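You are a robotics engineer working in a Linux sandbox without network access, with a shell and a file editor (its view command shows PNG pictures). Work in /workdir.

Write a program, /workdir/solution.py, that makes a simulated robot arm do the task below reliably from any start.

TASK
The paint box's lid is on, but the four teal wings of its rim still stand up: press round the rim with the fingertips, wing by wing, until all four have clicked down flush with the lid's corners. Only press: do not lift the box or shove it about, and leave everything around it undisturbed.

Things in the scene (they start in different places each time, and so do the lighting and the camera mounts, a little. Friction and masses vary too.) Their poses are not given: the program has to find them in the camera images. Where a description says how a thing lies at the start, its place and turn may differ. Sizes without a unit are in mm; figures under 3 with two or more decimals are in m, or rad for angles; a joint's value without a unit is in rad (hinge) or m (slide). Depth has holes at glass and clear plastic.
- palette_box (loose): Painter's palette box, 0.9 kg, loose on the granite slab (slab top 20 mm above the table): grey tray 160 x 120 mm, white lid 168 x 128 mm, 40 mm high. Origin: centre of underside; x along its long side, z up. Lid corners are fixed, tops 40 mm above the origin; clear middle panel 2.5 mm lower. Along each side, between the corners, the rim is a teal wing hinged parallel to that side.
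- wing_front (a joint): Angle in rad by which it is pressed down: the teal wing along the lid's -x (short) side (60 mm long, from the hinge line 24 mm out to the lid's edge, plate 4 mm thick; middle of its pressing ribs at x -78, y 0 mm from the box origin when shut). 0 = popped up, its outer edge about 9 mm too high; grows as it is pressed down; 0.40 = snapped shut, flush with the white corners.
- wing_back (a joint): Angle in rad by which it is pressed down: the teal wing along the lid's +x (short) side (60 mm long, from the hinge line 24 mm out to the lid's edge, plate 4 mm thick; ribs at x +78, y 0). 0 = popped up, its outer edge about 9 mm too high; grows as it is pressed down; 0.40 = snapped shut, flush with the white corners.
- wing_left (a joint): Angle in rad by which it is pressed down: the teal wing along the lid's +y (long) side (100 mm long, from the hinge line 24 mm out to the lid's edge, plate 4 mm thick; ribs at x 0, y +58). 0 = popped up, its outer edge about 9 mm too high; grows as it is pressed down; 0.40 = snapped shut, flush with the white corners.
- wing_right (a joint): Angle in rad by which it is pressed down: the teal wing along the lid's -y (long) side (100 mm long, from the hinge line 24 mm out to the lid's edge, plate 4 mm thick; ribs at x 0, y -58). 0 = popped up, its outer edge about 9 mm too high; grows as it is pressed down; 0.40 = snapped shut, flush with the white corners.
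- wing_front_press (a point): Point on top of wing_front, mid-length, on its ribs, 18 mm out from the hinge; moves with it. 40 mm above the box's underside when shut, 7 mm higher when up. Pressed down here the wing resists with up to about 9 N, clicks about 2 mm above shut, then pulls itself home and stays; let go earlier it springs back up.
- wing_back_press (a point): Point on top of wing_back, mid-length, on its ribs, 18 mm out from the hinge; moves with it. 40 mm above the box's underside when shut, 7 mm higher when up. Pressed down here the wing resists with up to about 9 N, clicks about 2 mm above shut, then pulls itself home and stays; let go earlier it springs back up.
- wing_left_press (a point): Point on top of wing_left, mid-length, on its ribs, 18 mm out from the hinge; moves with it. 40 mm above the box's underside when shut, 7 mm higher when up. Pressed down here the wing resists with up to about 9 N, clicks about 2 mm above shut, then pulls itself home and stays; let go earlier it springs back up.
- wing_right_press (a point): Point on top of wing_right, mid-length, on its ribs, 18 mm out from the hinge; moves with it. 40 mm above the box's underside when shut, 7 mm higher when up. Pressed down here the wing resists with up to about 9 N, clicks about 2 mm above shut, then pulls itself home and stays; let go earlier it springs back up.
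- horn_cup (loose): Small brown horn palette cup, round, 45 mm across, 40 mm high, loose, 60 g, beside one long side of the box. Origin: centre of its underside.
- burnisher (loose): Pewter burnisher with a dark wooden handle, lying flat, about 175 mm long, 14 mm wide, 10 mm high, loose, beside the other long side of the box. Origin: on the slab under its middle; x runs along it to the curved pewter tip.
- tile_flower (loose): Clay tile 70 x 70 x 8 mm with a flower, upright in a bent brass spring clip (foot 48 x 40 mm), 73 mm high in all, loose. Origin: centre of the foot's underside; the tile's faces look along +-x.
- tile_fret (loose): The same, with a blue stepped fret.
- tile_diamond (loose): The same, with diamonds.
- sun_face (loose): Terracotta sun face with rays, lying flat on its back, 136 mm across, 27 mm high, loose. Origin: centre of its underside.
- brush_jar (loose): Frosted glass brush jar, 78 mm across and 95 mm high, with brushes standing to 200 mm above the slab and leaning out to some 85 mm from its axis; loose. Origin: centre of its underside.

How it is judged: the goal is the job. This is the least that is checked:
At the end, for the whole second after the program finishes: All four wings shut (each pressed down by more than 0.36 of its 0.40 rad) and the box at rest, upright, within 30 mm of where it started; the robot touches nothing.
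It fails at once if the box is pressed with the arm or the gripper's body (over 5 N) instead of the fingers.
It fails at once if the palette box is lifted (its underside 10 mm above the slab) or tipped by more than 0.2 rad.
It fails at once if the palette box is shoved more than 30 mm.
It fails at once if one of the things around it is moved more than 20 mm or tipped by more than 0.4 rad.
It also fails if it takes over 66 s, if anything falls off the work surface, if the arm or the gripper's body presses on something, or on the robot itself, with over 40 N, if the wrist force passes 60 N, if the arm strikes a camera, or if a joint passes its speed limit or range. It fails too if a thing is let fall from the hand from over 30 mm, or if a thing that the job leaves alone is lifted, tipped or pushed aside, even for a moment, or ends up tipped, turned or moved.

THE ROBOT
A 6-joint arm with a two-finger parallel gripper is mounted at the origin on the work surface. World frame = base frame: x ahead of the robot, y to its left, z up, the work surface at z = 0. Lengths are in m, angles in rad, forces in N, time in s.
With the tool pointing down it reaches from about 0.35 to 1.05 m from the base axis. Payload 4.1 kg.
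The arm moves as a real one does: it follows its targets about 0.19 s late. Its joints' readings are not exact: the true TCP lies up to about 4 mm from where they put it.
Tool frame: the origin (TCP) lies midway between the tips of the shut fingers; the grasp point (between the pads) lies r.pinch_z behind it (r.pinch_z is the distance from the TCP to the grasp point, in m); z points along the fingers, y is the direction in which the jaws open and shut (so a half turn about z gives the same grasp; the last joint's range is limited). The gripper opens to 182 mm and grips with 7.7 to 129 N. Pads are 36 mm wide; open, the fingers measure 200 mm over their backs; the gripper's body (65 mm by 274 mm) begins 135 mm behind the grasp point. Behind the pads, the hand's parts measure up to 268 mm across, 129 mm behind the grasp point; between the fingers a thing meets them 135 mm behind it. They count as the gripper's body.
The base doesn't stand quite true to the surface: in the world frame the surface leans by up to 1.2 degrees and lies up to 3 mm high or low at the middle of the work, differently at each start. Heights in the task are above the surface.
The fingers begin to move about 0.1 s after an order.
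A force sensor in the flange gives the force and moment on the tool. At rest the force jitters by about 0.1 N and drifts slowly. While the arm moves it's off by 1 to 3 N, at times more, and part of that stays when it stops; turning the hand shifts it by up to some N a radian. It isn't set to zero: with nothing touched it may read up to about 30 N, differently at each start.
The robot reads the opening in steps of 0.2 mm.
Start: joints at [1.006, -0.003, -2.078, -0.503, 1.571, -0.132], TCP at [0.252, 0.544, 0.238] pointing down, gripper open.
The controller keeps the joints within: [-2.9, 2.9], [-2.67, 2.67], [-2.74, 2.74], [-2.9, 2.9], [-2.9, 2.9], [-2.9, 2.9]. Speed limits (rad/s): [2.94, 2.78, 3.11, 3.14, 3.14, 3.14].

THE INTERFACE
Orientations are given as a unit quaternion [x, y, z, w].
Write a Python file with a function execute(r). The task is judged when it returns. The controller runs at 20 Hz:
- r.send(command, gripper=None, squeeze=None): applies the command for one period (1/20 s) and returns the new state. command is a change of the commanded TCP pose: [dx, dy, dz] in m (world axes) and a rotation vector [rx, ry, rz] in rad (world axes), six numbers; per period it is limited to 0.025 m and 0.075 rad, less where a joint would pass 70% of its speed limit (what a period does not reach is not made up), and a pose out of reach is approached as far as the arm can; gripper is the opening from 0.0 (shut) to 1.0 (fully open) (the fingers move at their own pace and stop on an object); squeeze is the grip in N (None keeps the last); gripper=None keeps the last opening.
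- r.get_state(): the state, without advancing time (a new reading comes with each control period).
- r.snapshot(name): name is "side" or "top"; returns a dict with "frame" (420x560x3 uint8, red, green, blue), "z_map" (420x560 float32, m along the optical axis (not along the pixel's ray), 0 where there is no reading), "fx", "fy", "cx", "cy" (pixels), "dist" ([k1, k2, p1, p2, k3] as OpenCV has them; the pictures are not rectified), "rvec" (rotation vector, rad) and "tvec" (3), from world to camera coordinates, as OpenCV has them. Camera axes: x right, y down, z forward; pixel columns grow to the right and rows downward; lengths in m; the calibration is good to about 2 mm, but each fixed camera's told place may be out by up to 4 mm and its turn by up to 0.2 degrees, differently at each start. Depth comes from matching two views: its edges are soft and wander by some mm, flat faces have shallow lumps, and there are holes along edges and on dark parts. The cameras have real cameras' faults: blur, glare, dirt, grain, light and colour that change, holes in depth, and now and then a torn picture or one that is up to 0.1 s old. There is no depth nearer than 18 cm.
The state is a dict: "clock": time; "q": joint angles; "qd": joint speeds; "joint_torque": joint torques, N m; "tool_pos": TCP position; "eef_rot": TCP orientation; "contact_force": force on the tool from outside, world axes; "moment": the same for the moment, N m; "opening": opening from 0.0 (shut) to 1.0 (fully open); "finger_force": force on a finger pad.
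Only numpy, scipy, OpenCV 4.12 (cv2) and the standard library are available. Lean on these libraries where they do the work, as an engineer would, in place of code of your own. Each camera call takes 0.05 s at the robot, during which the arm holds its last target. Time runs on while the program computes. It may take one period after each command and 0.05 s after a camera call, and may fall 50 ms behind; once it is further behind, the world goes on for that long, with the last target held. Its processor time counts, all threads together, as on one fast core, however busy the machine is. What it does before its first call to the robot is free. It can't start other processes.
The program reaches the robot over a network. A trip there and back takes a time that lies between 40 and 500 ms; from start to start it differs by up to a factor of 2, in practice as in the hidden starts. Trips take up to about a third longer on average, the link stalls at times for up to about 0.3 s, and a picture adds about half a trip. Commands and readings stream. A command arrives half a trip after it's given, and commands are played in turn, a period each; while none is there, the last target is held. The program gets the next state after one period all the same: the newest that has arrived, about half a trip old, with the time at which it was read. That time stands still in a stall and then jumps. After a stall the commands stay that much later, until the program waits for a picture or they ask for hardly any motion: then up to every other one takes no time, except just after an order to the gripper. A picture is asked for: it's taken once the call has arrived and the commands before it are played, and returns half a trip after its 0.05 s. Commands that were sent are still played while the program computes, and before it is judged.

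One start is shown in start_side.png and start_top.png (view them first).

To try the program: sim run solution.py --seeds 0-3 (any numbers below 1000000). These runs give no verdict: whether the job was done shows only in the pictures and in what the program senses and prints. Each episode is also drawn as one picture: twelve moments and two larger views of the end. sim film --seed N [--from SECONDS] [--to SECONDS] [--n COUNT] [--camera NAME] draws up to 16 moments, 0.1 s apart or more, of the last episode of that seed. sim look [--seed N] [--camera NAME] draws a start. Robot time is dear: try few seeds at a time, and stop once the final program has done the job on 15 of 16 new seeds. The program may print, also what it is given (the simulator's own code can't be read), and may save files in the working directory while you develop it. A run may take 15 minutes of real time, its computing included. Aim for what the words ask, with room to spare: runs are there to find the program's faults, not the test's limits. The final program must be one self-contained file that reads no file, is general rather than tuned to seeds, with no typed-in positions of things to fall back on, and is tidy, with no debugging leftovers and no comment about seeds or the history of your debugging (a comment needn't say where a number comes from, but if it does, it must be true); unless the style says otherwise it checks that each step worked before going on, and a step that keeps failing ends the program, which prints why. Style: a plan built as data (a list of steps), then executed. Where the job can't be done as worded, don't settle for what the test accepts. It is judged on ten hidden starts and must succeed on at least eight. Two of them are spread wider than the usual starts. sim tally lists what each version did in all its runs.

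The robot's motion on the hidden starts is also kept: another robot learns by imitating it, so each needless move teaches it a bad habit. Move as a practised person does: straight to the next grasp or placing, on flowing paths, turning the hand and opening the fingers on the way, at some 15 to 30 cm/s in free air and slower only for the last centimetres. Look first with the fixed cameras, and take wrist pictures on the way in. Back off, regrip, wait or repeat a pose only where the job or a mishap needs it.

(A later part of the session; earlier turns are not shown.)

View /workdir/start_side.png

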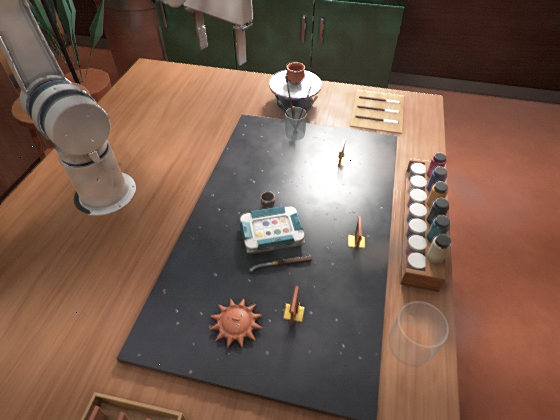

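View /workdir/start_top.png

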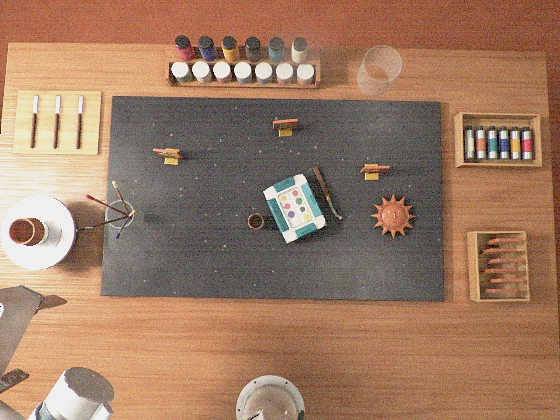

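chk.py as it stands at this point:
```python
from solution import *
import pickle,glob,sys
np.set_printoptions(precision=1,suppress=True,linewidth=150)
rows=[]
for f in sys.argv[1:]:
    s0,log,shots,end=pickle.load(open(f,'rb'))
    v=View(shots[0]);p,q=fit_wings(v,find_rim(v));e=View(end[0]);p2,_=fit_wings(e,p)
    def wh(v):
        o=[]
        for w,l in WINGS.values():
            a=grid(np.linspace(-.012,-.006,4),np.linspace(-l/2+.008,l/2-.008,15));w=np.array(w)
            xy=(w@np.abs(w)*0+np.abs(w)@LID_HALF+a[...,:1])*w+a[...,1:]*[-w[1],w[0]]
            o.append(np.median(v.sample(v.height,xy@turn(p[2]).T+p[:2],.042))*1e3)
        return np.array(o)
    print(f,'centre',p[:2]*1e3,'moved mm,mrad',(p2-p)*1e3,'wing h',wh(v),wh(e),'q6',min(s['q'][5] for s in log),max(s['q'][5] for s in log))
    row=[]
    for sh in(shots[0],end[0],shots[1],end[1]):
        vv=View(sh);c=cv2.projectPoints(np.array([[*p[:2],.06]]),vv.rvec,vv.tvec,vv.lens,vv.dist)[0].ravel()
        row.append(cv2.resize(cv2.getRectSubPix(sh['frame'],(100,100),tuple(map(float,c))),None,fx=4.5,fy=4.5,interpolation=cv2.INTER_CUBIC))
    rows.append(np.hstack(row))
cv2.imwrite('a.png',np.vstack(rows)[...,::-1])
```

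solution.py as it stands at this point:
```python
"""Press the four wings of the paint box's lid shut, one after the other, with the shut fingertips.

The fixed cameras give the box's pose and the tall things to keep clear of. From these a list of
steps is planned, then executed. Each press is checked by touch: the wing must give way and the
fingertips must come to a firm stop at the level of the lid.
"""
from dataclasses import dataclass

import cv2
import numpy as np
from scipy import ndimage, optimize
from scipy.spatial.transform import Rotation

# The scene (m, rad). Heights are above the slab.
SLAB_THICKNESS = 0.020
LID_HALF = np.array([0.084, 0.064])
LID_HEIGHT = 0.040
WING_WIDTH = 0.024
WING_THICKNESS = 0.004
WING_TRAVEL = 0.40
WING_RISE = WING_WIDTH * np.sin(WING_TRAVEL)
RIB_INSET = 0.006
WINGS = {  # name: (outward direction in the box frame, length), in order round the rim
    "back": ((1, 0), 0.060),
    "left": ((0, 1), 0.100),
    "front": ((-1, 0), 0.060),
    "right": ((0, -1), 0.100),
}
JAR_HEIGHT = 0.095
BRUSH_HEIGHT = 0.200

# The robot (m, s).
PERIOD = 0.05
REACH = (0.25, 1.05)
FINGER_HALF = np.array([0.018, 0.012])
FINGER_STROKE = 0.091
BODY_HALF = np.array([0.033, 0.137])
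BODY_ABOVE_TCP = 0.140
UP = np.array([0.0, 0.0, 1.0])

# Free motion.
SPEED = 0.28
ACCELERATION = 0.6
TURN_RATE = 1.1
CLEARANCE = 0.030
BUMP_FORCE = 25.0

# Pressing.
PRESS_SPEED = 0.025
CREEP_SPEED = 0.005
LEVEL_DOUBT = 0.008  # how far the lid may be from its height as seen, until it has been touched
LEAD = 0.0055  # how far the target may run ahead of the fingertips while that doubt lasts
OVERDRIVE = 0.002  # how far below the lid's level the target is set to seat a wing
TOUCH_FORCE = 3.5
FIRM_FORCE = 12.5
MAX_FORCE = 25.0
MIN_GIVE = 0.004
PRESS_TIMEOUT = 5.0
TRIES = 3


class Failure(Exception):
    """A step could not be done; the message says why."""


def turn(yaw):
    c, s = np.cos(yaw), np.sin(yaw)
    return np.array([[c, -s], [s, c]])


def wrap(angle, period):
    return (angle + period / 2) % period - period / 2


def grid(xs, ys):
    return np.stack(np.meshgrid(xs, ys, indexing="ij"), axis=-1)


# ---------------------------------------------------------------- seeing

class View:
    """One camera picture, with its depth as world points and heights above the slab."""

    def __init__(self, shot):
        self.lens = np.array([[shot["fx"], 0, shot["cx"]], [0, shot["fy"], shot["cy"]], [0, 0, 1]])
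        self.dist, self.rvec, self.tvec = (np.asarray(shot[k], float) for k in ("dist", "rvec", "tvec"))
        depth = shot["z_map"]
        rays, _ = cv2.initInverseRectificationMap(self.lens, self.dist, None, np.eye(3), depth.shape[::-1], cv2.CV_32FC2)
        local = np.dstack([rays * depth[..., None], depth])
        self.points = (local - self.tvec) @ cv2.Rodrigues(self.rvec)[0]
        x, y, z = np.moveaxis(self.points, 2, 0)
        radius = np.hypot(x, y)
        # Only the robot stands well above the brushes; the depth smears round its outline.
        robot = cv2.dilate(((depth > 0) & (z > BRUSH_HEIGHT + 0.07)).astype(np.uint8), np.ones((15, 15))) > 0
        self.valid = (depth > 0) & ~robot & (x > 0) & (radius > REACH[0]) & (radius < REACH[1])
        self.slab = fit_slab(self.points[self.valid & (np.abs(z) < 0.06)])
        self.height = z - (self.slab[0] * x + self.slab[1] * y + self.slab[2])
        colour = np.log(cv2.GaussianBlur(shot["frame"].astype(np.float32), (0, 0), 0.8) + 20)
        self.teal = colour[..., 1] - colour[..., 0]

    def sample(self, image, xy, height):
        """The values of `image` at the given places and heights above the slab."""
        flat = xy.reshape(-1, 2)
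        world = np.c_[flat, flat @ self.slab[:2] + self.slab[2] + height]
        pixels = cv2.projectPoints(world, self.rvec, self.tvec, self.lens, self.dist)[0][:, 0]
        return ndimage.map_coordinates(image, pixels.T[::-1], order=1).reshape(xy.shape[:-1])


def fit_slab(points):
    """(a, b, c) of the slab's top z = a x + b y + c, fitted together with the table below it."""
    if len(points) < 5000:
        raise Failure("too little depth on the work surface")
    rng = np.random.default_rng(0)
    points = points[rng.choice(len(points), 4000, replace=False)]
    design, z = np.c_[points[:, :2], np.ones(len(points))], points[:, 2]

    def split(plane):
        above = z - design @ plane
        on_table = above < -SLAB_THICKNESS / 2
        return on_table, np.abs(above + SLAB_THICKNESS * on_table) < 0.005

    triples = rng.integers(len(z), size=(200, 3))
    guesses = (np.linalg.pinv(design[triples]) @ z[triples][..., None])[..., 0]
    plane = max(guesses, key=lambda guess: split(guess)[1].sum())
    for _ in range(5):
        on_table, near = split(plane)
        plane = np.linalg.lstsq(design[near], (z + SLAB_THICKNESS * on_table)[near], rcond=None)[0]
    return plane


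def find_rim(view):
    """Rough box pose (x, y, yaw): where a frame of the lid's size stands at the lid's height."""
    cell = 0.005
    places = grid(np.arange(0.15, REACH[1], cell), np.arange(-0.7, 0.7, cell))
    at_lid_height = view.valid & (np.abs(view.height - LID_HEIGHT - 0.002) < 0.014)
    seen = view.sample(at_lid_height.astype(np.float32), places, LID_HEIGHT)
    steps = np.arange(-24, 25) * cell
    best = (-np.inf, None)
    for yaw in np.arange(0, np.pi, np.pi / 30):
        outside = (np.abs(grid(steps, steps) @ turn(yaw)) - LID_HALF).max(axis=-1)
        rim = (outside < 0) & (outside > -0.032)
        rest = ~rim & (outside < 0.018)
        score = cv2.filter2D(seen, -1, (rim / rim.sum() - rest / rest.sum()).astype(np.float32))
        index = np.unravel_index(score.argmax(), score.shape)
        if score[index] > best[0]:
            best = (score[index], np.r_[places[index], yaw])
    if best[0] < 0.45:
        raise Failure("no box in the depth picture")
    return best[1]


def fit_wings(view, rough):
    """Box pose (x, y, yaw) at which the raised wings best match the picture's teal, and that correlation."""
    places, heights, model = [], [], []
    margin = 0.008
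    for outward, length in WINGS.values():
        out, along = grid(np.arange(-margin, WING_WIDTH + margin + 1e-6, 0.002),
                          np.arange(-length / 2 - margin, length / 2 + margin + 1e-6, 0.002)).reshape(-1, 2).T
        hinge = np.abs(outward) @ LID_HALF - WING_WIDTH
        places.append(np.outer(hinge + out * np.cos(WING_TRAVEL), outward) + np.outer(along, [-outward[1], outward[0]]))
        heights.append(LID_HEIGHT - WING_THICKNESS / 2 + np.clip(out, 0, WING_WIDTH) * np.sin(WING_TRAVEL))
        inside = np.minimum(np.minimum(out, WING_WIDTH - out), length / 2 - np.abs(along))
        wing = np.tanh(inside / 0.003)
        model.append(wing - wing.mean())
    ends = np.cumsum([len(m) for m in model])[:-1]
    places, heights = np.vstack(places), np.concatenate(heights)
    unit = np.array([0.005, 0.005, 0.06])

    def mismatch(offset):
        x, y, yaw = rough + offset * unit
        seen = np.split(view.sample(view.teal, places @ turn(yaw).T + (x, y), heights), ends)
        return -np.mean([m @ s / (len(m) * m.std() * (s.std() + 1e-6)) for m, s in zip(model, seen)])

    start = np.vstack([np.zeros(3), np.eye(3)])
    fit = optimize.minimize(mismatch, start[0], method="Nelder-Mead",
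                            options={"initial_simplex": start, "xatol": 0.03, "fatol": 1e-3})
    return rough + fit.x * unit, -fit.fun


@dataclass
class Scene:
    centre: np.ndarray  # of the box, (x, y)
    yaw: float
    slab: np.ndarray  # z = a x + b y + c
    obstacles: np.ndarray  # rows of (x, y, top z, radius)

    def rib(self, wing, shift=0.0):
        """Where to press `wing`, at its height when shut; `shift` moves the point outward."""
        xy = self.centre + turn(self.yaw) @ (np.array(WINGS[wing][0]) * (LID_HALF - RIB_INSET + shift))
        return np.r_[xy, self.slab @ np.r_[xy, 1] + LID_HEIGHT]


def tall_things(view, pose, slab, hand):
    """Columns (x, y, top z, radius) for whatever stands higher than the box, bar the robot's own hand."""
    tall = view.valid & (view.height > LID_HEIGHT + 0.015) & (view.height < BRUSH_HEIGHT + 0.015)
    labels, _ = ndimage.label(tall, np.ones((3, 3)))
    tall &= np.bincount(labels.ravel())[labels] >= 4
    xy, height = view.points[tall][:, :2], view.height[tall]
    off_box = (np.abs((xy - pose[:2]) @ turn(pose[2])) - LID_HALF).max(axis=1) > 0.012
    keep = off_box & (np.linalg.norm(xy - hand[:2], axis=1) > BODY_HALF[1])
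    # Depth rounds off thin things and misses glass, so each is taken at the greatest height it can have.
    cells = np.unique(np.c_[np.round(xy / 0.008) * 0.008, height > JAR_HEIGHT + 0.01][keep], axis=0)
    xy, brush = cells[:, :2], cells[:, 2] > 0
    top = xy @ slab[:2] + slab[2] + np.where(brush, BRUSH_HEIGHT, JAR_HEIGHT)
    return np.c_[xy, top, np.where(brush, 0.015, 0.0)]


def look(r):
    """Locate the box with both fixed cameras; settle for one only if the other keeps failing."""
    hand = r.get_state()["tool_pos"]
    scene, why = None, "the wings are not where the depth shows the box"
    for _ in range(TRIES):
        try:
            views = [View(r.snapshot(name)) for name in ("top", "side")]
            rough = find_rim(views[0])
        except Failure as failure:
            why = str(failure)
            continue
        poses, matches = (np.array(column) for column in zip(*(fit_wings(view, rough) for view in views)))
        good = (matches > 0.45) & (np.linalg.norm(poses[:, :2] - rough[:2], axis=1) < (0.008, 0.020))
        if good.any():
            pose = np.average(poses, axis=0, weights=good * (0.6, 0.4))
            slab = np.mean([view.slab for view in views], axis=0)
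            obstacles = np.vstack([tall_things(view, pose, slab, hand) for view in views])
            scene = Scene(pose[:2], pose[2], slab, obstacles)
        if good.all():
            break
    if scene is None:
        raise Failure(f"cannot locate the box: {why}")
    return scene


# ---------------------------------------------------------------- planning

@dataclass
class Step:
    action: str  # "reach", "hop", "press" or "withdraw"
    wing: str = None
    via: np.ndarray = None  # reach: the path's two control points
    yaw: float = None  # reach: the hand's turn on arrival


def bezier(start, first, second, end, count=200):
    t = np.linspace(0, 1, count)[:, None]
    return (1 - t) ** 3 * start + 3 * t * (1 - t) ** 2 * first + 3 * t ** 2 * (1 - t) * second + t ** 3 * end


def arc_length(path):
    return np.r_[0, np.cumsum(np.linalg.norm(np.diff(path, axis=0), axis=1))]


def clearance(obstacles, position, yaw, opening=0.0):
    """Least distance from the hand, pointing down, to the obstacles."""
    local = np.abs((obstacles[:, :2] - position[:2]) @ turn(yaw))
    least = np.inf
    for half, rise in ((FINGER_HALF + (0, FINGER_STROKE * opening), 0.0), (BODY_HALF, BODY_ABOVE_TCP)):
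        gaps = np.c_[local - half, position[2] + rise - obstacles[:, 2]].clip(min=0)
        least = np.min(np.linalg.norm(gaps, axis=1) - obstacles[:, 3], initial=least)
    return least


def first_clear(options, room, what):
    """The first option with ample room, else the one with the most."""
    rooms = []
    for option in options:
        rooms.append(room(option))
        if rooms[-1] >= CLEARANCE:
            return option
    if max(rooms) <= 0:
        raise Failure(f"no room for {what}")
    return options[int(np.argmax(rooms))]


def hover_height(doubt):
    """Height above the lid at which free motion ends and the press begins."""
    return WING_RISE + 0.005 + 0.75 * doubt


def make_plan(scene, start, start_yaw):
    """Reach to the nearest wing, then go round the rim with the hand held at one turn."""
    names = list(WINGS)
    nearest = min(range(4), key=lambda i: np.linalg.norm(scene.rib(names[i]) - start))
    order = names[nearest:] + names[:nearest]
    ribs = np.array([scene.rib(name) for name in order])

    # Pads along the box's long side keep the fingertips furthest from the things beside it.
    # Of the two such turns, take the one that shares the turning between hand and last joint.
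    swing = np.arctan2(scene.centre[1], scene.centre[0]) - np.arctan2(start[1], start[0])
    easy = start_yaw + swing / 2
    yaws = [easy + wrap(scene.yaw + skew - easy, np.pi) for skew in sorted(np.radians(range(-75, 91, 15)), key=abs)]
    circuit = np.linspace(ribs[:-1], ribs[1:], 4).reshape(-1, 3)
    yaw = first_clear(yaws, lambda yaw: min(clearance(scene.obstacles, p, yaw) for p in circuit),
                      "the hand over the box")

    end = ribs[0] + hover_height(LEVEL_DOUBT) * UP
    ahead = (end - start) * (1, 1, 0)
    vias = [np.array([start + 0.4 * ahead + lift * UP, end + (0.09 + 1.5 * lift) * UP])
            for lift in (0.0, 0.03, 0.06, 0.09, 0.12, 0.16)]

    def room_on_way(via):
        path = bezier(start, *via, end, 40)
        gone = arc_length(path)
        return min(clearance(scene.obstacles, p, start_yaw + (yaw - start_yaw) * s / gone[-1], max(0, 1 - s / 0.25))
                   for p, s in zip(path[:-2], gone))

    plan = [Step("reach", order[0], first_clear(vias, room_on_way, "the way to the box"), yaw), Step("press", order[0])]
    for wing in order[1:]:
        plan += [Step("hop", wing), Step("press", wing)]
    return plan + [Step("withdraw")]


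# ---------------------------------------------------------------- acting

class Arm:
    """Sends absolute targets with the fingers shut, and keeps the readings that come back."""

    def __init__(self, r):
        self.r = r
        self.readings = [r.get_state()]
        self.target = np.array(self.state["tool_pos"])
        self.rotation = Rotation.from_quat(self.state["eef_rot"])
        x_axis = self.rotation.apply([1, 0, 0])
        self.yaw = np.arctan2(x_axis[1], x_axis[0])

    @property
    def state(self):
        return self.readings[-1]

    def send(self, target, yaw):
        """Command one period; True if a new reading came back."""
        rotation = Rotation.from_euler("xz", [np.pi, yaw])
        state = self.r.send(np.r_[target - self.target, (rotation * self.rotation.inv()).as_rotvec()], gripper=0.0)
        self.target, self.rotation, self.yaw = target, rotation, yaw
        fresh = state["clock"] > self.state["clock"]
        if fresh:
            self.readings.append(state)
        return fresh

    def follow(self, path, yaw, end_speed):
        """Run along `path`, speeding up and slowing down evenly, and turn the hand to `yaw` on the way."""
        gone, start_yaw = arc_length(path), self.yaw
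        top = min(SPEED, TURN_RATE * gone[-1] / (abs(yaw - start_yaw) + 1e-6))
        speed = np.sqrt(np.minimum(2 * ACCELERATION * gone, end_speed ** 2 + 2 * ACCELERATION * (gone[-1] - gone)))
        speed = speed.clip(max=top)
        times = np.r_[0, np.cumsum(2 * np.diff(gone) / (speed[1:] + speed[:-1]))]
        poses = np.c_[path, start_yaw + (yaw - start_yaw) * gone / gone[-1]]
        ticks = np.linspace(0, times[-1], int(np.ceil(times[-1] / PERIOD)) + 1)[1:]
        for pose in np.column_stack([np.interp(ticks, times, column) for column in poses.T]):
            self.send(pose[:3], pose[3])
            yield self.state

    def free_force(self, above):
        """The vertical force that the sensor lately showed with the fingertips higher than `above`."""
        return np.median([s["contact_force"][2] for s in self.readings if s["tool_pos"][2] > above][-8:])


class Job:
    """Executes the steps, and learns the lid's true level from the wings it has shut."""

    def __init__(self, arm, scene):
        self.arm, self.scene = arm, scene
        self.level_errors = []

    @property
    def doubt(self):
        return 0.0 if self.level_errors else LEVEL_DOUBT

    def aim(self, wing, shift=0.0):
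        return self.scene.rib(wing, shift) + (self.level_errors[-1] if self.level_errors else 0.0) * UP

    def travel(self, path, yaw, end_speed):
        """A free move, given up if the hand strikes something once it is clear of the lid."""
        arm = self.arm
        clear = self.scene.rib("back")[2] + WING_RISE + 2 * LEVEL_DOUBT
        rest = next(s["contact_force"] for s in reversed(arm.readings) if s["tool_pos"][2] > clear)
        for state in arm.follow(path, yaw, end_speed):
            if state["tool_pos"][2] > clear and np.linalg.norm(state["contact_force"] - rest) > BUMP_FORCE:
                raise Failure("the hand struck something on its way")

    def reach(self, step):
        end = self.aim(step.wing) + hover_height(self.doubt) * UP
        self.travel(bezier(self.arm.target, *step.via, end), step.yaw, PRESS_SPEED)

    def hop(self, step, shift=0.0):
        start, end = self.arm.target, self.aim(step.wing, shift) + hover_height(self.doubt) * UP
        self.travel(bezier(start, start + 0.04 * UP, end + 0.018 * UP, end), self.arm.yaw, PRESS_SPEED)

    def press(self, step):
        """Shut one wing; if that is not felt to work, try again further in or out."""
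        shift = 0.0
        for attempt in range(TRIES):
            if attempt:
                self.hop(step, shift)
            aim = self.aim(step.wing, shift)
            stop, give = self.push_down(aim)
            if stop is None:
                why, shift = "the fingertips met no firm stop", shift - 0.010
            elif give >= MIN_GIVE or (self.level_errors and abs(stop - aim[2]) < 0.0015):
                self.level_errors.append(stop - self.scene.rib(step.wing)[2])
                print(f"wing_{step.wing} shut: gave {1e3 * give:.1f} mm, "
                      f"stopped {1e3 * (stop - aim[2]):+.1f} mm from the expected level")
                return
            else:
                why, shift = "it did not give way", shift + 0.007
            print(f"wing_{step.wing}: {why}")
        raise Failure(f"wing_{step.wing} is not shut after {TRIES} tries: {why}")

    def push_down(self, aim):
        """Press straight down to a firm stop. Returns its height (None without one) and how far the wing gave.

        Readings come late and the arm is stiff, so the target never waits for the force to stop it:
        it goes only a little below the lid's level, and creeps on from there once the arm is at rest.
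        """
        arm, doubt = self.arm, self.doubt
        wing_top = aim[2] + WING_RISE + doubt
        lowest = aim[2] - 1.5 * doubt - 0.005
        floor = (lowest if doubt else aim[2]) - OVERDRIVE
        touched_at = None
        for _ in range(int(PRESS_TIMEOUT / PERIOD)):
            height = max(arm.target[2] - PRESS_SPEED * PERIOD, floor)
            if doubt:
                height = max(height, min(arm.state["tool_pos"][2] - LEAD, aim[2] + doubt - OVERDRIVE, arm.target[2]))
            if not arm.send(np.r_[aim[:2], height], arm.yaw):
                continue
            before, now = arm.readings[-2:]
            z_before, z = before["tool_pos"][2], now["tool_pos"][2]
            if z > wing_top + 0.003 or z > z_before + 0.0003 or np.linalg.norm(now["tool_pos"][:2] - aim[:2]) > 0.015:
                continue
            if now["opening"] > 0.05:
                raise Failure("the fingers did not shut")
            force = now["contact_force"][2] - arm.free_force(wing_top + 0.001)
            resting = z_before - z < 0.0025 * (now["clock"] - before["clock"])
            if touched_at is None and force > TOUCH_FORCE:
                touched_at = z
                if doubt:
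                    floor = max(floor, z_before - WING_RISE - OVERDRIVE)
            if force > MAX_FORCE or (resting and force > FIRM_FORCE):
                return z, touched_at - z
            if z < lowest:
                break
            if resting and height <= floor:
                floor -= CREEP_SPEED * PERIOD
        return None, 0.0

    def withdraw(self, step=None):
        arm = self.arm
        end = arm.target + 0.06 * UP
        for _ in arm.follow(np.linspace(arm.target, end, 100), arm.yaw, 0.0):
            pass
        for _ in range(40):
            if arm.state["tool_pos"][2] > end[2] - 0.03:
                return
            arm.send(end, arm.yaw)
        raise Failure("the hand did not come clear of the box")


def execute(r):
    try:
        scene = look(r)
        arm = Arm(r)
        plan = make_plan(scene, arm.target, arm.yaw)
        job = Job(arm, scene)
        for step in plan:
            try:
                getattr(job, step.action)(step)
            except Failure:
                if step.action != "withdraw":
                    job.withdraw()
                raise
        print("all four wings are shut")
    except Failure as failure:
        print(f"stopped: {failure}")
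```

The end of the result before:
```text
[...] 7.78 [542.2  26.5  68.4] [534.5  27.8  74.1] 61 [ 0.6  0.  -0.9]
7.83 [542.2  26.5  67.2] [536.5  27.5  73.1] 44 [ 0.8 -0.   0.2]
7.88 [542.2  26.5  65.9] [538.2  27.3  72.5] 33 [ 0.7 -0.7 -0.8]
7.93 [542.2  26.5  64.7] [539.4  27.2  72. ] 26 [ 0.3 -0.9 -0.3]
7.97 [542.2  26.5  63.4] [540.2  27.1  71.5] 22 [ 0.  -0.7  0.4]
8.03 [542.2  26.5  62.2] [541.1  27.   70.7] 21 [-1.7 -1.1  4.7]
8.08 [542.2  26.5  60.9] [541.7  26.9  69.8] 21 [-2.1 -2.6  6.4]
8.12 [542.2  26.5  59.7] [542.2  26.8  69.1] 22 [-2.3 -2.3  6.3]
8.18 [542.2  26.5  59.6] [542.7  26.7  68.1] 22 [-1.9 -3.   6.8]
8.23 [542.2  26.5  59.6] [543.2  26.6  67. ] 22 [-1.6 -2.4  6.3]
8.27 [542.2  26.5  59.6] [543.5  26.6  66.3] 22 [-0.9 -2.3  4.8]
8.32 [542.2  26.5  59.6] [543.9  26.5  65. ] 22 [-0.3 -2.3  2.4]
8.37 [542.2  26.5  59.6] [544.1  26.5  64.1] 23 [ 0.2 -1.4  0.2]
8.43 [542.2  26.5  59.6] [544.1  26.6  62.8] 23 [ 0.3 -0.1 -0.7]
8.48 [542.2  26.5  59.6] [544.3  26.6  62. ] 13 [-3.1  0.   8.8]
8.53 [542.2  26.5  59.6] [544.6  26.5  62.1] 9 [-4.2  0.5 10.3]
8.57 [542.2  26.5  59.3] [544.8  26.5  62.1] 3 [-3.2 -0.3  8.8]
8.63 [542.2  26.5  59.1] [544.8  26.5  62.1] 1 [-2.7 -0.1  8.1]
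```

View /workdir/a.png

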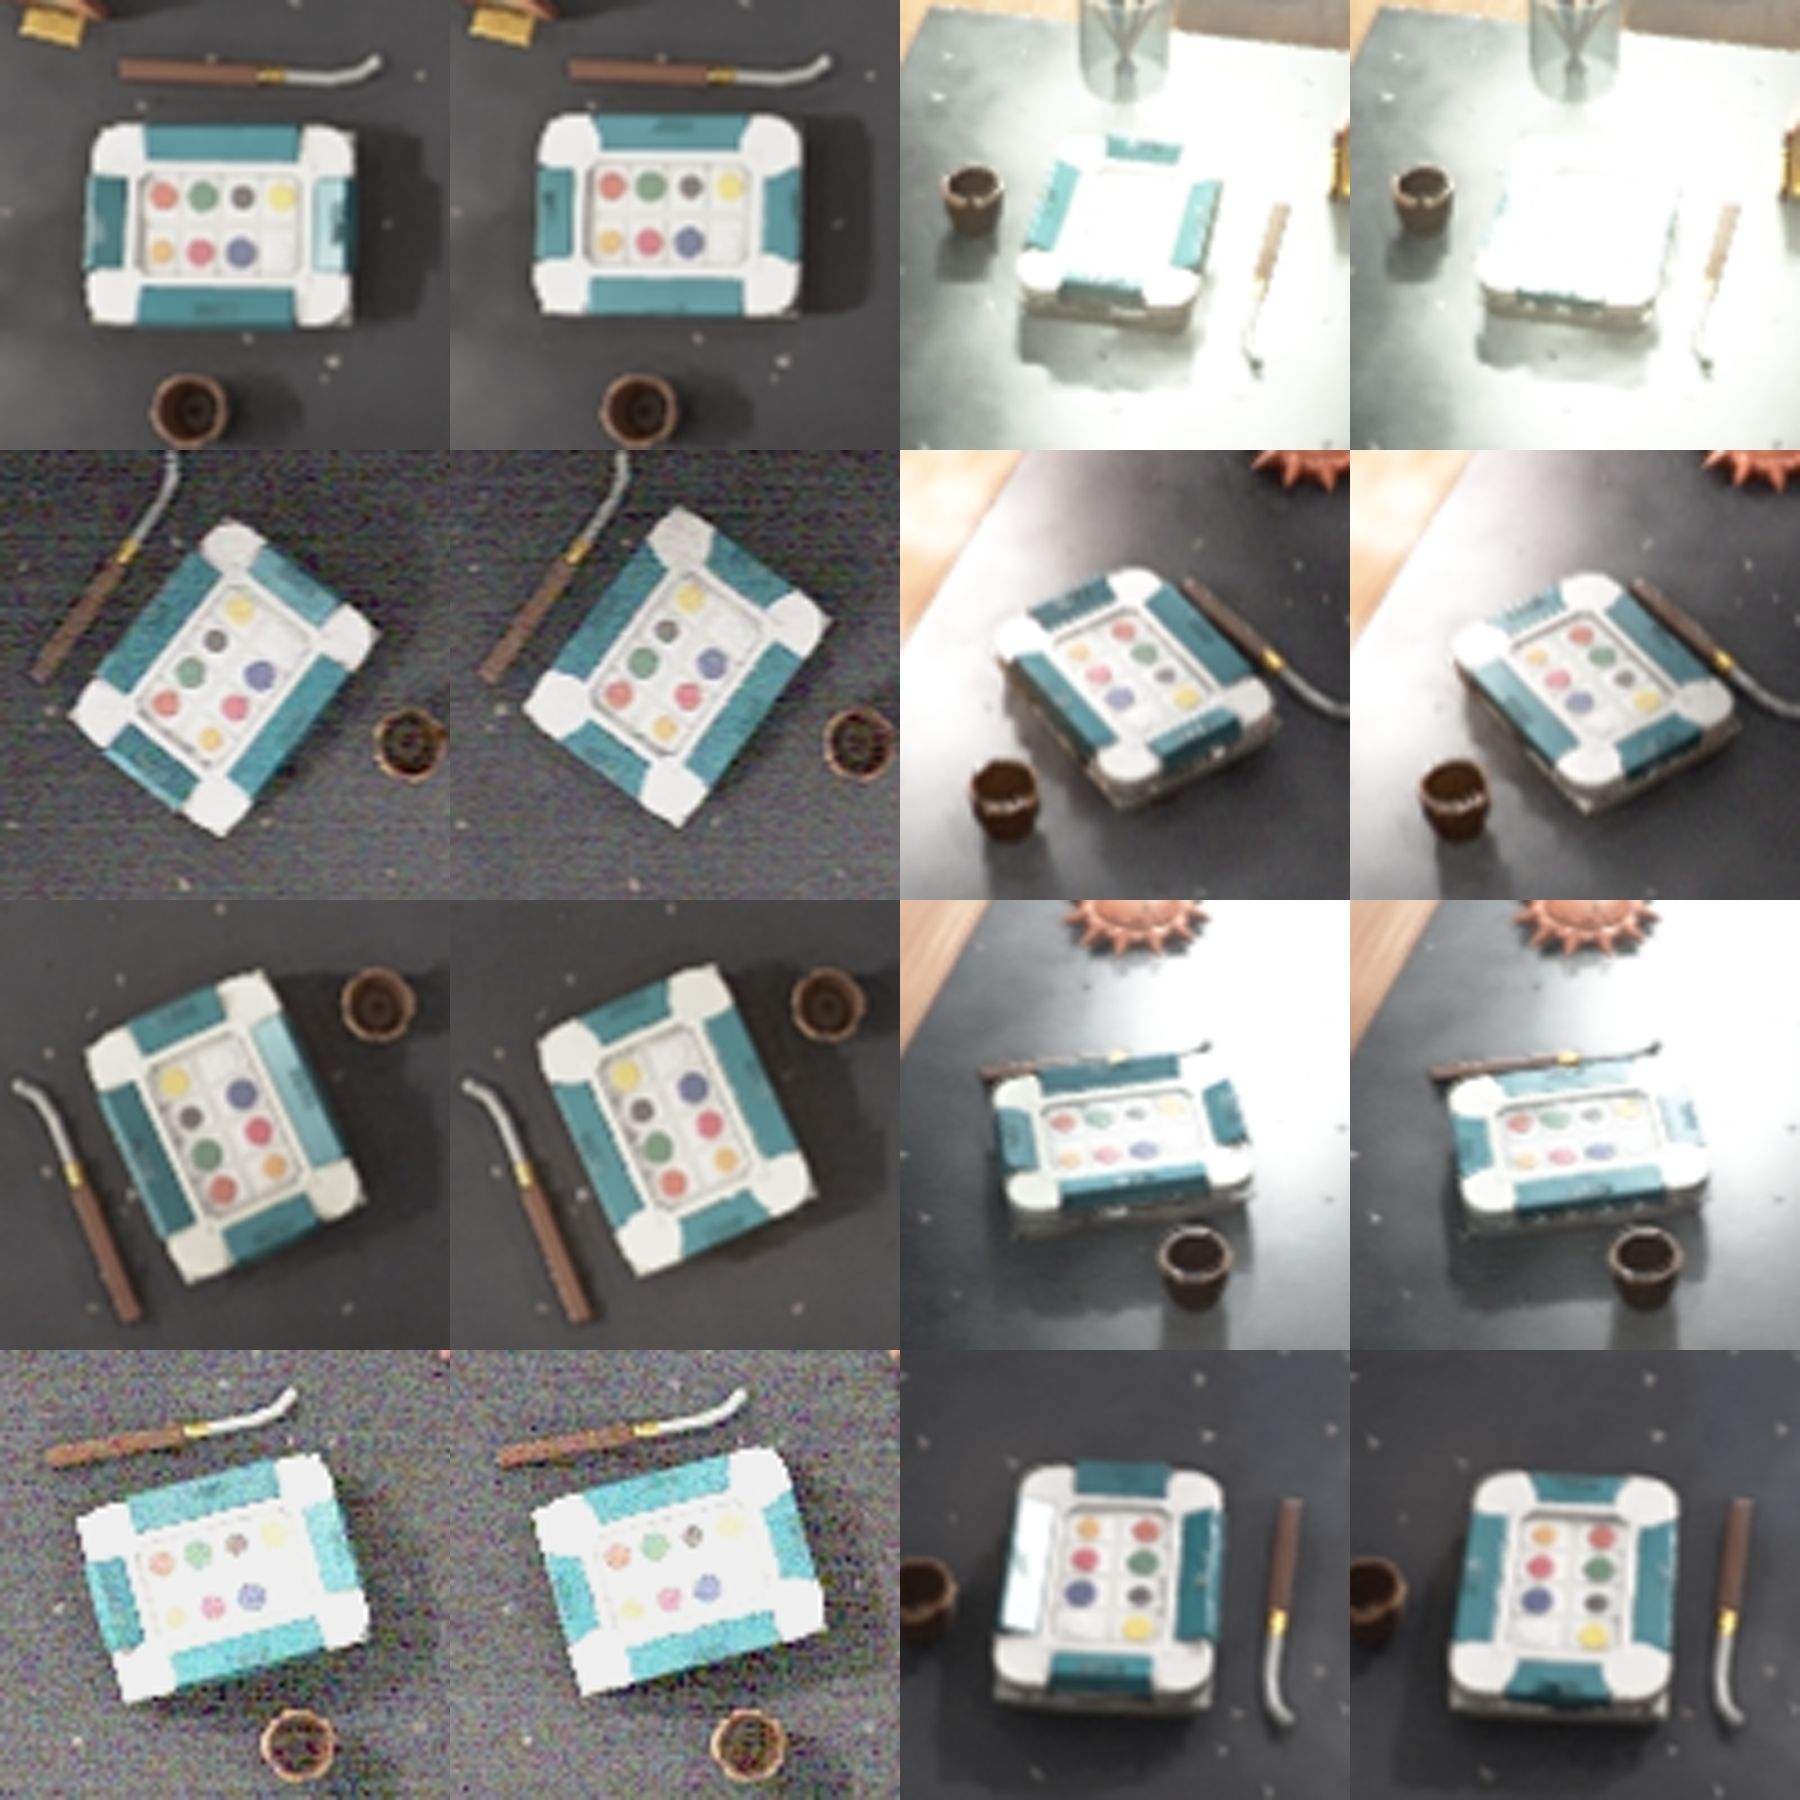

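```bash
cd /workdir; python3 - <<'E'
s=open('solution.py').read()
a=s.index("    def push_down(");b=s.index("    def withdraw(")
s=s[:a]+'''    def push_down(self, aim, cushion):
        """Press straight down to a stop. Returns its height (None without one) and how far the wing gave.

        Readings come late and the arm is stiff, so the force cannot be relied on to end the move.
        The target goes only a little below `level`, and creeps on from there once the arm is at rest.
        Until the lid's level is known, it is taken to lie `cushion` below the last reading without touch.
        """
        arm, doubt = self.arm, self.doubt
        wing_top = aim[2] + WING_RISE + doubt
        lowest = aim[2] - doubt - 0.006
        inward = -aim[:2] / np.linalg.norm(aim[:2])
        level, overdrive, touched_at = aim[2] + doubt, OVERDRIVE, None
        for _ in range(int(PRESS_TIMEOUT / PERIOD)):
            height = max(arm.target[2] - PRESS_SPEED * PERIOD, level - overdrive)
            lean = 0.0 if doubt and touched_at is None else FLEX * np.clip(level + 0.001 - height, 0, 0.004)
            if not arm.send(np.r_[aim[:2] + lean * inward, height], arm.yaw):
                continue
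            before, now = arm.readings[-2:]
            z = now["tool_pos"][2]
            if z > wing_top + 0.003 or np.linalg.norm(now["tool_pos"][:2] - aim[:2]) > 0.015:
                continue
            if now["opening"] > 0.05:
                raise Failure("the fingers did not shut")
            force = now["contact_force"][2] - arm.free_force(wing_top + 0.001)
            resting = abs(before["tool_pos"][2] - z) < 0.0025 * (now["clock"] - before["clock"])
            if touched_at is None and force > TOUCH_FORCE:
                touched_at = z
            if touched_at is None and doubt:
                level = np.clip(z - cushion, lowest, level)
            flush = not doubt and abs(z - aim[2]) < FLUSH
            if force > MAX_FORCE or (resting and force > (SEAT_FORCE if flush else FIRM_FORCE)):
                return z, touched_at - z
            if z < lowest:
                break
            if resting and height <= level - overdrive:
                overdrive += CREEP_SPEED * PERIOD
        return None, 0.0

'''+s[b:]
a=s.index("            stop, give = self.push_down(aim)");b=s.index("                self.level_errors.append")
s=s[:a]+'''            stop, give = self.push_down(aim, cushion=0.002 if attempt else WING_RISE)
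            if stop is None:
                why, shift = "the fingertips met no stop", shift - 0.010
            elif give >= MIN_GIVE or (not self.doubt and abs(stop - aim[2]) < FLUSH):
'''+s[b:]
a=s.index("# Pressing.");b=s.index("class Failure")
s=s[:a]+'''# Pressing.
PRESS_SPEED = 0.025
CREEP_SPEED = 0.005
LEVEL_DOUBT = 0.008  # how far the lid may be from its height as seen, until it has been touched
OVERDRIVE = 0.0014  # how far below the lid's level the target is set to seat a wing
FLEX = 0.7  # the loaded arm yields away from its base, so the target leans in by this share of the overdrive
FLUSH = 0.0013  # within this of the lid's level a wing is past its click
TOUCH_FORCE = 3.5
SEAT_FORCE = 4.5  # enough to show a stop at the lid's known level
FIRM_FORCE = 11.5  # more than a wing resists with
MAX_FORCE = 25.0
MIN_GIVE = 0.004
PRESS_TIMEOUT = 7.0
TRIES = 3


'''+s[b:]
s=s.replace("return WING_RISE + 0.005 + 0.75 * doubt","return WING_RISE + 0.008 + doubt / 2").replace("end + 0.018 * UP","end + 0.02 * UP")
s=s.replace("must come to a firm stop at","must come to a stop at")
open('solution.py','w').write(s)
E
mkdir -p old; mv data/r*.pkl old; cat solution.py wrap.txt > dev.py; sim run dev.py --seeds 7-10; python3 chk.py data/r*.pkl
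cat > tr.py <<'E'
import pickle,numpy as np,sys
np.set_printoptions(precision=1,suppress=True,linewidth=150)
s0,log,_,_=pickle.load(open(sys.argv[1],'rb'))
c=s0['tool_pos'].copy();pr=s0
for i,s in enumerate(log[:int(sys.argv[2])]):
    c=c+s['c'][:3]
    if s['tool_pos'][2]<.082:print('%.2f'%s['clock'],c*1e3,s['tool_pos']*1e3,s['contact_force']-log[45]['contact_force'])
E
python3 tr.py data/r39249.pkl 175
```

```text
seed 7: ran (16.85 s, 0.26 s of it while the program computed)
  peaks (forces smoothed over 0.04 s; joint_speed as a share of its limit): {'wrist_N': 21.14, 'joint_speed': 0.29}
  printed:
    wing_back shut: gave 8.7 mm, stopped +2.3 mm from the expected level
    wing_left shut: gave 9.1 mm, stopped -0.2 mm from the expected level
    wing_front shut: gave 8.3 mm, stopped +0.2 mm from the expected level
    wing_right shut: gave 8.0 mm, stopped +0.2 mm from the expected level
    all four wings are shut
    done at 12.4667
    data/r10000.pkl
seed 8: ran (16.97 s, 0.19 s of it while the program computed)
  peaks (forces smoothed over 0.04 s; joint_speed as a share of its limit): {'wrist_N': 17.89, 'joint_speed': 0.2}
  printed:
    wing_left shut: gave 9.1 mm, stopped +2.7 mm from the expected level
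    wing_front shut: gave 8.9 mm, stopped -0.3 mm from the expected level
    wing_right shut: gave 7.7 mm, stopped +0.4 mm from the expected level
    wing_back shut: gave 8.2 mm, stopped +0.4 mm from the expected level
    all four wings are shut
    done at 12.2833
    data/r39249.pkl
seed 9: ran (17.52 s, 0.21 s of it while the program computed)
  peaks (forces smoothed over 0.04 s; joint_speed as a share of its limit): {'wrist_N': 19.89, 'joint_speed': 0.27}
  printed:
    wing_back shut: gave 8.9 mm, stopped +4.1 mm from the expected level
    wing_left shut: gave 7.6 mm, stopped -0.1 mm from the expected level
    wing_front shut: gave 8.3 mm, stopped +0.7 mm from the expected level
    wing_right shut: gave 8.1 mm, stopped -0.1 mm from the expected level
    all four wings are shut
    done at 12.45
    data/r4712.pkl
seed 10: ran (19.18 s, 0.23 s of it while the program computed)
  peaks (forces smoothed over 0.04 s; joint_speed as a share of its limit): {'wrist_N': 27.85, 'joint_speed': 0.2}
  printed:
    wing_left shut: gave 9.2 mm, stopped -0.4 mm from the expected level
    wing_front shut: gave 8.5 mm, stopped +0.0 mm from the expected level
    wing_right shut: gave 8.1 mm, stopped +0.8 mm from the expected level
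    wing_back shut: gave 8.6 mm, stopped +0.0 mm from the expected level
    all four wings are shut
    done at 13.675
    data/r36491.pkl
seed 7 drawn, picture: /workdir/pics/film_16_7.png
seed 8 drawn, picture: /workdir/pics/film_16_8.png
seed 9 drawn, picture: /workdir/pics/film_16_9.png
seed 10 drawn, picture: /workdir/pics/film_16_10.png
4 run
data/r10000.pkl centre [553.2 209.4] moved mm,mrad [2.8 1.5 3.7] wing h [44.3 46.1 46.8 43. ] [38.9 37.1 38.4 39.6] q6 -2.019509298435101 -0.1314976219363246
data/r36491.pkl centre [ 617.3 -147.7] moved mm,mrad [ 0.6 -1.2  7.5] wing h [45.2 45.6 44.2 47.1] [38.9 40.2 39.8 39.9] q6 -0.9749294066799344 -0.1314981159814583
data/r39249.pkl centre [517.7  80.7] moved mm,mrad [ 2.7 -0.3 11.1] wing h [45.3 45.9 46.1 47.4] [39.  35.2 37.  41.2] q6 -0.549227612265168 -0.13149816385083632
data/r4712.pkl centre [574.6 -96.7] moved mm,mrad [ 2.9 -2.8  9. ] wing h [46.1 47.6 44.4 45.8] [37.  38.7 37.  39.8] q6 -2.2210083457906125 -0.13149806646520606
3.58 [491.6 130.9  66. ] [492.  131.5  80.8] [-0.6  1.5  0.6]
3.62 [491.6 130.9  66. ] [492.3 131.5  79.8] [-0.4  1.9  0.7]
3.67 [491.6 130.9  66. ] [492.5 131.6  78.4] [0.6 2.4 0.8]
3.73 [491.6 130.9  66. ] [492.5 131.6  77.1] [0.2 2.  1.5]
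3.78 [491.6 130.9  66. ] [492.4 131.6  75.4] [0.3 2.  1.3]
3.83 [491.6 130.9  64.8] [492.3 131.5  73.9] [0.5 1.7 0.9]
3.88 [491.6 130.9  63.5] [492.2 131.5  72.4] [-0.1  1.4  0.8]
3.92 [491.6 130.9  62.3] [492.1 131.5  71.2] [-1.   2.3  5.3]
3.98 [489.9 130.5  61.7] [492.4 131.6  70.2] [-1.   3.5  5.9]
4.03 [489.9 130.5  61.7] [492.5 131.6  69.1] [-1.8  4.   8.4]
4.08 [489.9 130.5  61.7] [492.5 131.6  68.1] [-2.2  4.4  7.6]
4.12 [489.9 130.5  61.7] [492.5 131.6  67.7] [-2.2  4.   7.4]
4.17 [489.9 130.5  61.7] [492.7 131.6  67.2] [-2.7  3.7  7.1]
4.22 [489.9 130.5  61.7] [492.8 131.7  66.5] [-2.   4.4  7. ]
4.28 [489.9 130.5  61.7] [492.5 131.6  65.3] [1.4 4.2 3.4]
4.33 [489.9 130.5  61.7] [491.7 131.5  64.1] [0.7 2.1 0.3]
4.38 [489.9 130.5  61.7] [490.6 131.4  62.9] [-0.7  2.9  0.4]
4.42 [489.9 130.5  61.7] [490.1 131.3  62.4] [0.8 2.  1.9]
4.48 [489.9 130.5  61.7] [490.  131.2  62.3] [-0.2  4.   2.3]
4.53 [489.8 130.4  61.4] [490.1 130.8  62.3] [-0.4  2.9  2.1]
4.58 [489.6 130.4  61.2] [490.2 130.6  62.3] [-0.4  2.6  1.7]
4.62 [489.4 130.3  60.9] [490.2 130.5  62.4] [-0.5  2.3  1.3]
4.67 [489.3 130.3  60.7] [490.2 130.4  62.4] [-0.5  2.4  1.3]
4.72 [489.1 130.2  60.4] [490.3 130.4  62.4] [-0.7  2.4  0.6]
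4.78 [488.9 130.2  60.2] [490.5 130.4  62.5] [-0.4  2.5  0.3]
4.83 [488.8 130.2  59.9] [490.7 130.5  62.7] [-0.2  2.6  0.6]
4.88 [488.8 130.2  59.9] [490.5 130.4  62.5] [0.3 2.  1. ]
4.92 [488.8 130.2  59.9] [490.3 130.4  62.2] [1.3 2.3 6. ]
4.98 [488.8 130.2  59.9] [490.4 130.4  62.1] [-3.5  2.  13.7]
5.03 [488.8 130.2  60.7] [490.5 130.4  62.1] [-4.2  2.3 16.1]
5.08 [488.8 130.   62.8] [490.5 130.5  62.1] [-4.3  2.1 17.4]
5.13 [488.4 129.4  66.4] [490.6 130.5  62.1] [-4.3  2.1 18.2]
5.18 [487.6 127.6  71.1] [490.7 130.5  62.1] [-4.4  2.1 18.6]
5.22 [485.9 124.1  76.4] [490.7 130.5  62.1] [-4.   2.3 18.7]
5.28 [483.1 118.6  81.5] [490.7 130.5  62. ] [-4.1  2.2 18.4]
5.33 [479.4 111.1  86. ] [490.7 130.5  62.1] [-3.6  2.1 12.7]
5.38 [474.9 101.8  89.6] [489.6 130.2  62.5] [-1.3  1.8 -1.2]
5.43 [469.5  90.9  92. ] [487.8 129.2  63.9] [-0.3  2.5 -0.5]
5.47 [464.1  80.   93.1] [486.7 127.7  66.8] [ 0.4  2.8 -1.9]
5.53 [459.4  70.4  92.9] [485.4 124.   72.6] [-0.3  2.4 -1.4]
5.58 [455.3  62.1  91.9] [483.7 119.2  78. ] [ 0.2  2.5 -0.2]
6.18 [446.7  44.6  71.3] [447.7  45.6  81.3] [-0.3  2.2  0.2]
6.22 [446.7  44.6  70. ] [447.6  45.4  80.2] [-0.7  1.8  0.4]
6.28 [446.7  44.6  68.8] [447.4  45.2  78.3] [-0.6  1.9  0.3]
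6.33 [446.7  44.6  67.5] [447.3  45.2  76.5] [0.2 3.6 0.9]
6.38 [446.7  44.6  66.3] [447.2  45.2  75.1] [-0.1  2.6  0.7]
6.43 [446.7  44.6  65. ] [447.1  45.2  73.8] [-0.2  1.7  1. ]
6.47 [446.7  44.6  63.8] [447.1  45.2  72.7] [0.4 1.4 1.3]
6.53 [445.9  44.6  62.5] [447.1  45.2  71.3] [-2.4  1.1  5.9]
6.58 [445.1  44.5  61.3] [447.4  45.2  70.4] [-2.3  0.8  6.9]
6.63 [445.1  44.5  61.3] [447.6  45.2  69.2] [-3.1  0.8  8.8]
6.67 [445.1  44.5  61.3] [447.7  45.2  68.3] [-3.   1.2  9.1]
6.73 [445.1  44.5  61.3] [447.8  45.2  66.9] [-1.7  0.5  7.5]
6.78 [445.1  44.5  61.3] [447.4  45.2  65.5] [-0.4  0.2  4.4]
6.83 [445.1  44.5  61.3] [446.8  45.3  64.3] [0.6 2.1 0.9]
6.88 [445.1  44.5  61.3] [445.7  45.3  62.9] [0.2 1.2 0.3]
6.92 [445.1  44.5  61.3] [445.5  45.4  62.4] [0.  2.1 5.6]
6.97 [445.1  44.5  61.3] [445.8  45.1  62.4] [-1.1  3.6  9.8]
7.03 [445.1  44.5  62.1] [445.9  44.8  62.5] [-0.8  4.7  6.9]
7.08 [445.2  44.4  64.3] [445.9  44.7  62.5] [-0.6  4.6  5.7]
7.13 [446.   44.3  67.9] [445.9  44.7  62.5] [-0.4  4.6  5.8]
7.17 [448.2  43.9  72.7] [445.9  44.6  62.5] [-0.4  4.4  5.8]
7.22 [452.3  43.1  77.9] [445.9  44.6  62.5] [-0.3  4.4  5.7]
7.28 [458.8  41.9  82.9] [445.9  44.6  62.5] [-0.2  4.5  5.7]
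7.33 [467.4  40.4  87.1] [445.8  44.6  62.6] [1.5 1.7 1.2]
7.38 [478.   38.4  90.3] [444.   44.6  62.6] [3.2 1.8 2.8]
7.42 [490.3  36.1  92.4] [441.6  44.7  62.8] [-1.7  2.4 -0.9]
7.47 [502.6  33.9  93.1] [441.   44.6  65. ] [-2.5  3.   0.2]
7.53 [513.4  31.9  92.6] [445.   43.8  70.1] [-2.2  2.1  1. ]
7.58 [522.6  30.2  91.3] [450.3  43.   74.4] [-1.8  3.5  0.7]
7.63 [530.2  28.8  89.4] [460.3  41.3  80.6] [-2.3  3.6 -1.2]
8.08 [542.2  26.5  72.8] [532.7  27.8  79.7] [-0.2  1.2  1. ]
8.12 [542.2  26.5  71.5] [534.7  27.5  78.2] [-0.6  2.1 -0.2]
8.18 [542.2  26.5  70.3] [536.5  27.3  76.9] [-0.7  1.4  0.5]
8.23 [542.2  26.5  69. ] [538.2  27.2  76. ] [-0.7  2.1  0.7]
8.27 [542.2  26.5  67.8] [539.   27.1  75.6] [-0.3  2.1  0.2]
8.32 [542.2  26.5  66.5] [540.1  27.   74.8] [-0.2  2.   0.4]
8.37 [542.2  26.5  65.3] [540.7  26.9  74.1] [-0.5  2.5  0.3]
8.43 [542.2  26.5  64. ] [541.3  26.9  72.9] [-0.6  2.5  0.5]
8.48 [542.2  26.5  62.8] [541.9  26.8  71.7] [-1.1  2.6  0.7]
8.53 [541.4  26.5  61.5] [542.2  26.8  70.8] [-2.9  2.6  3.7]
8.57 [540.6  26.5  60.3] [542.9  26.7  69.9] [-2.5 -0.4  4.9]
8.63 [540.6  26.5  60.3] [543.5  26.6  68.8] [-1.8  0.3  8.2]
8.68 [540.6  26.5  60.3] [544.   26.5  67.8] [-1.4  0.5  8.1]
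8.73 [540.6  26.5  60.3] [544.5  26.5  66.9] [-1.8  1.1  7.2]
8.78 [540.6  26.5  60.3] [545.   26.5  66.1] [-2.3  1.4  5.9]
8.83 [540.6  26.5  60.3] [545.5  26.4  65.5] [-2.2  1.9  4.3]
8.88 [540.6  26.5  60.3] [545.8  26.4  65. ] [-1.1  2.   2.8]
8.93 [540.6  26.5  60.3] [546.   26.4  64.6] [-1.2  1.6  1.6]
8.98 [540.6  26.5  60.3] [545.9  26.4  64.4] [0.6 1.8 2.5]
9.03 [540.6  26.5  60.3] [545.5  26.4  64.2] [1.7 1.1 1.3]
9.08 [540.6  26.5  60.3] [544.4  26.6  63.4] [0.3 1.8 1.6]
9.13 [540.6  26.5  60.3] [543.3  26.7  62.7] [0.9 1.1 0.5]
9.18 [540.6  26.5  60.3] [542.5  27.1  62.2] [-0.   1.6  1.1]
9.22 [540.6  26.5  60.3] [542.4  27.1  62.1] [0.5 1.  5.5]
9.28 [540.6  26.5  61.1] [542.4  27.1  62.2] [0.9 1.3 5.1]
9.33 [540.6  26.6  63.3] [542.4  27.1  62.1] [1.7 1.1 5.3]
9.38 [541.   27.3  66.9] [542.3  27.1  62.1] [2.  1.  6.4]
```

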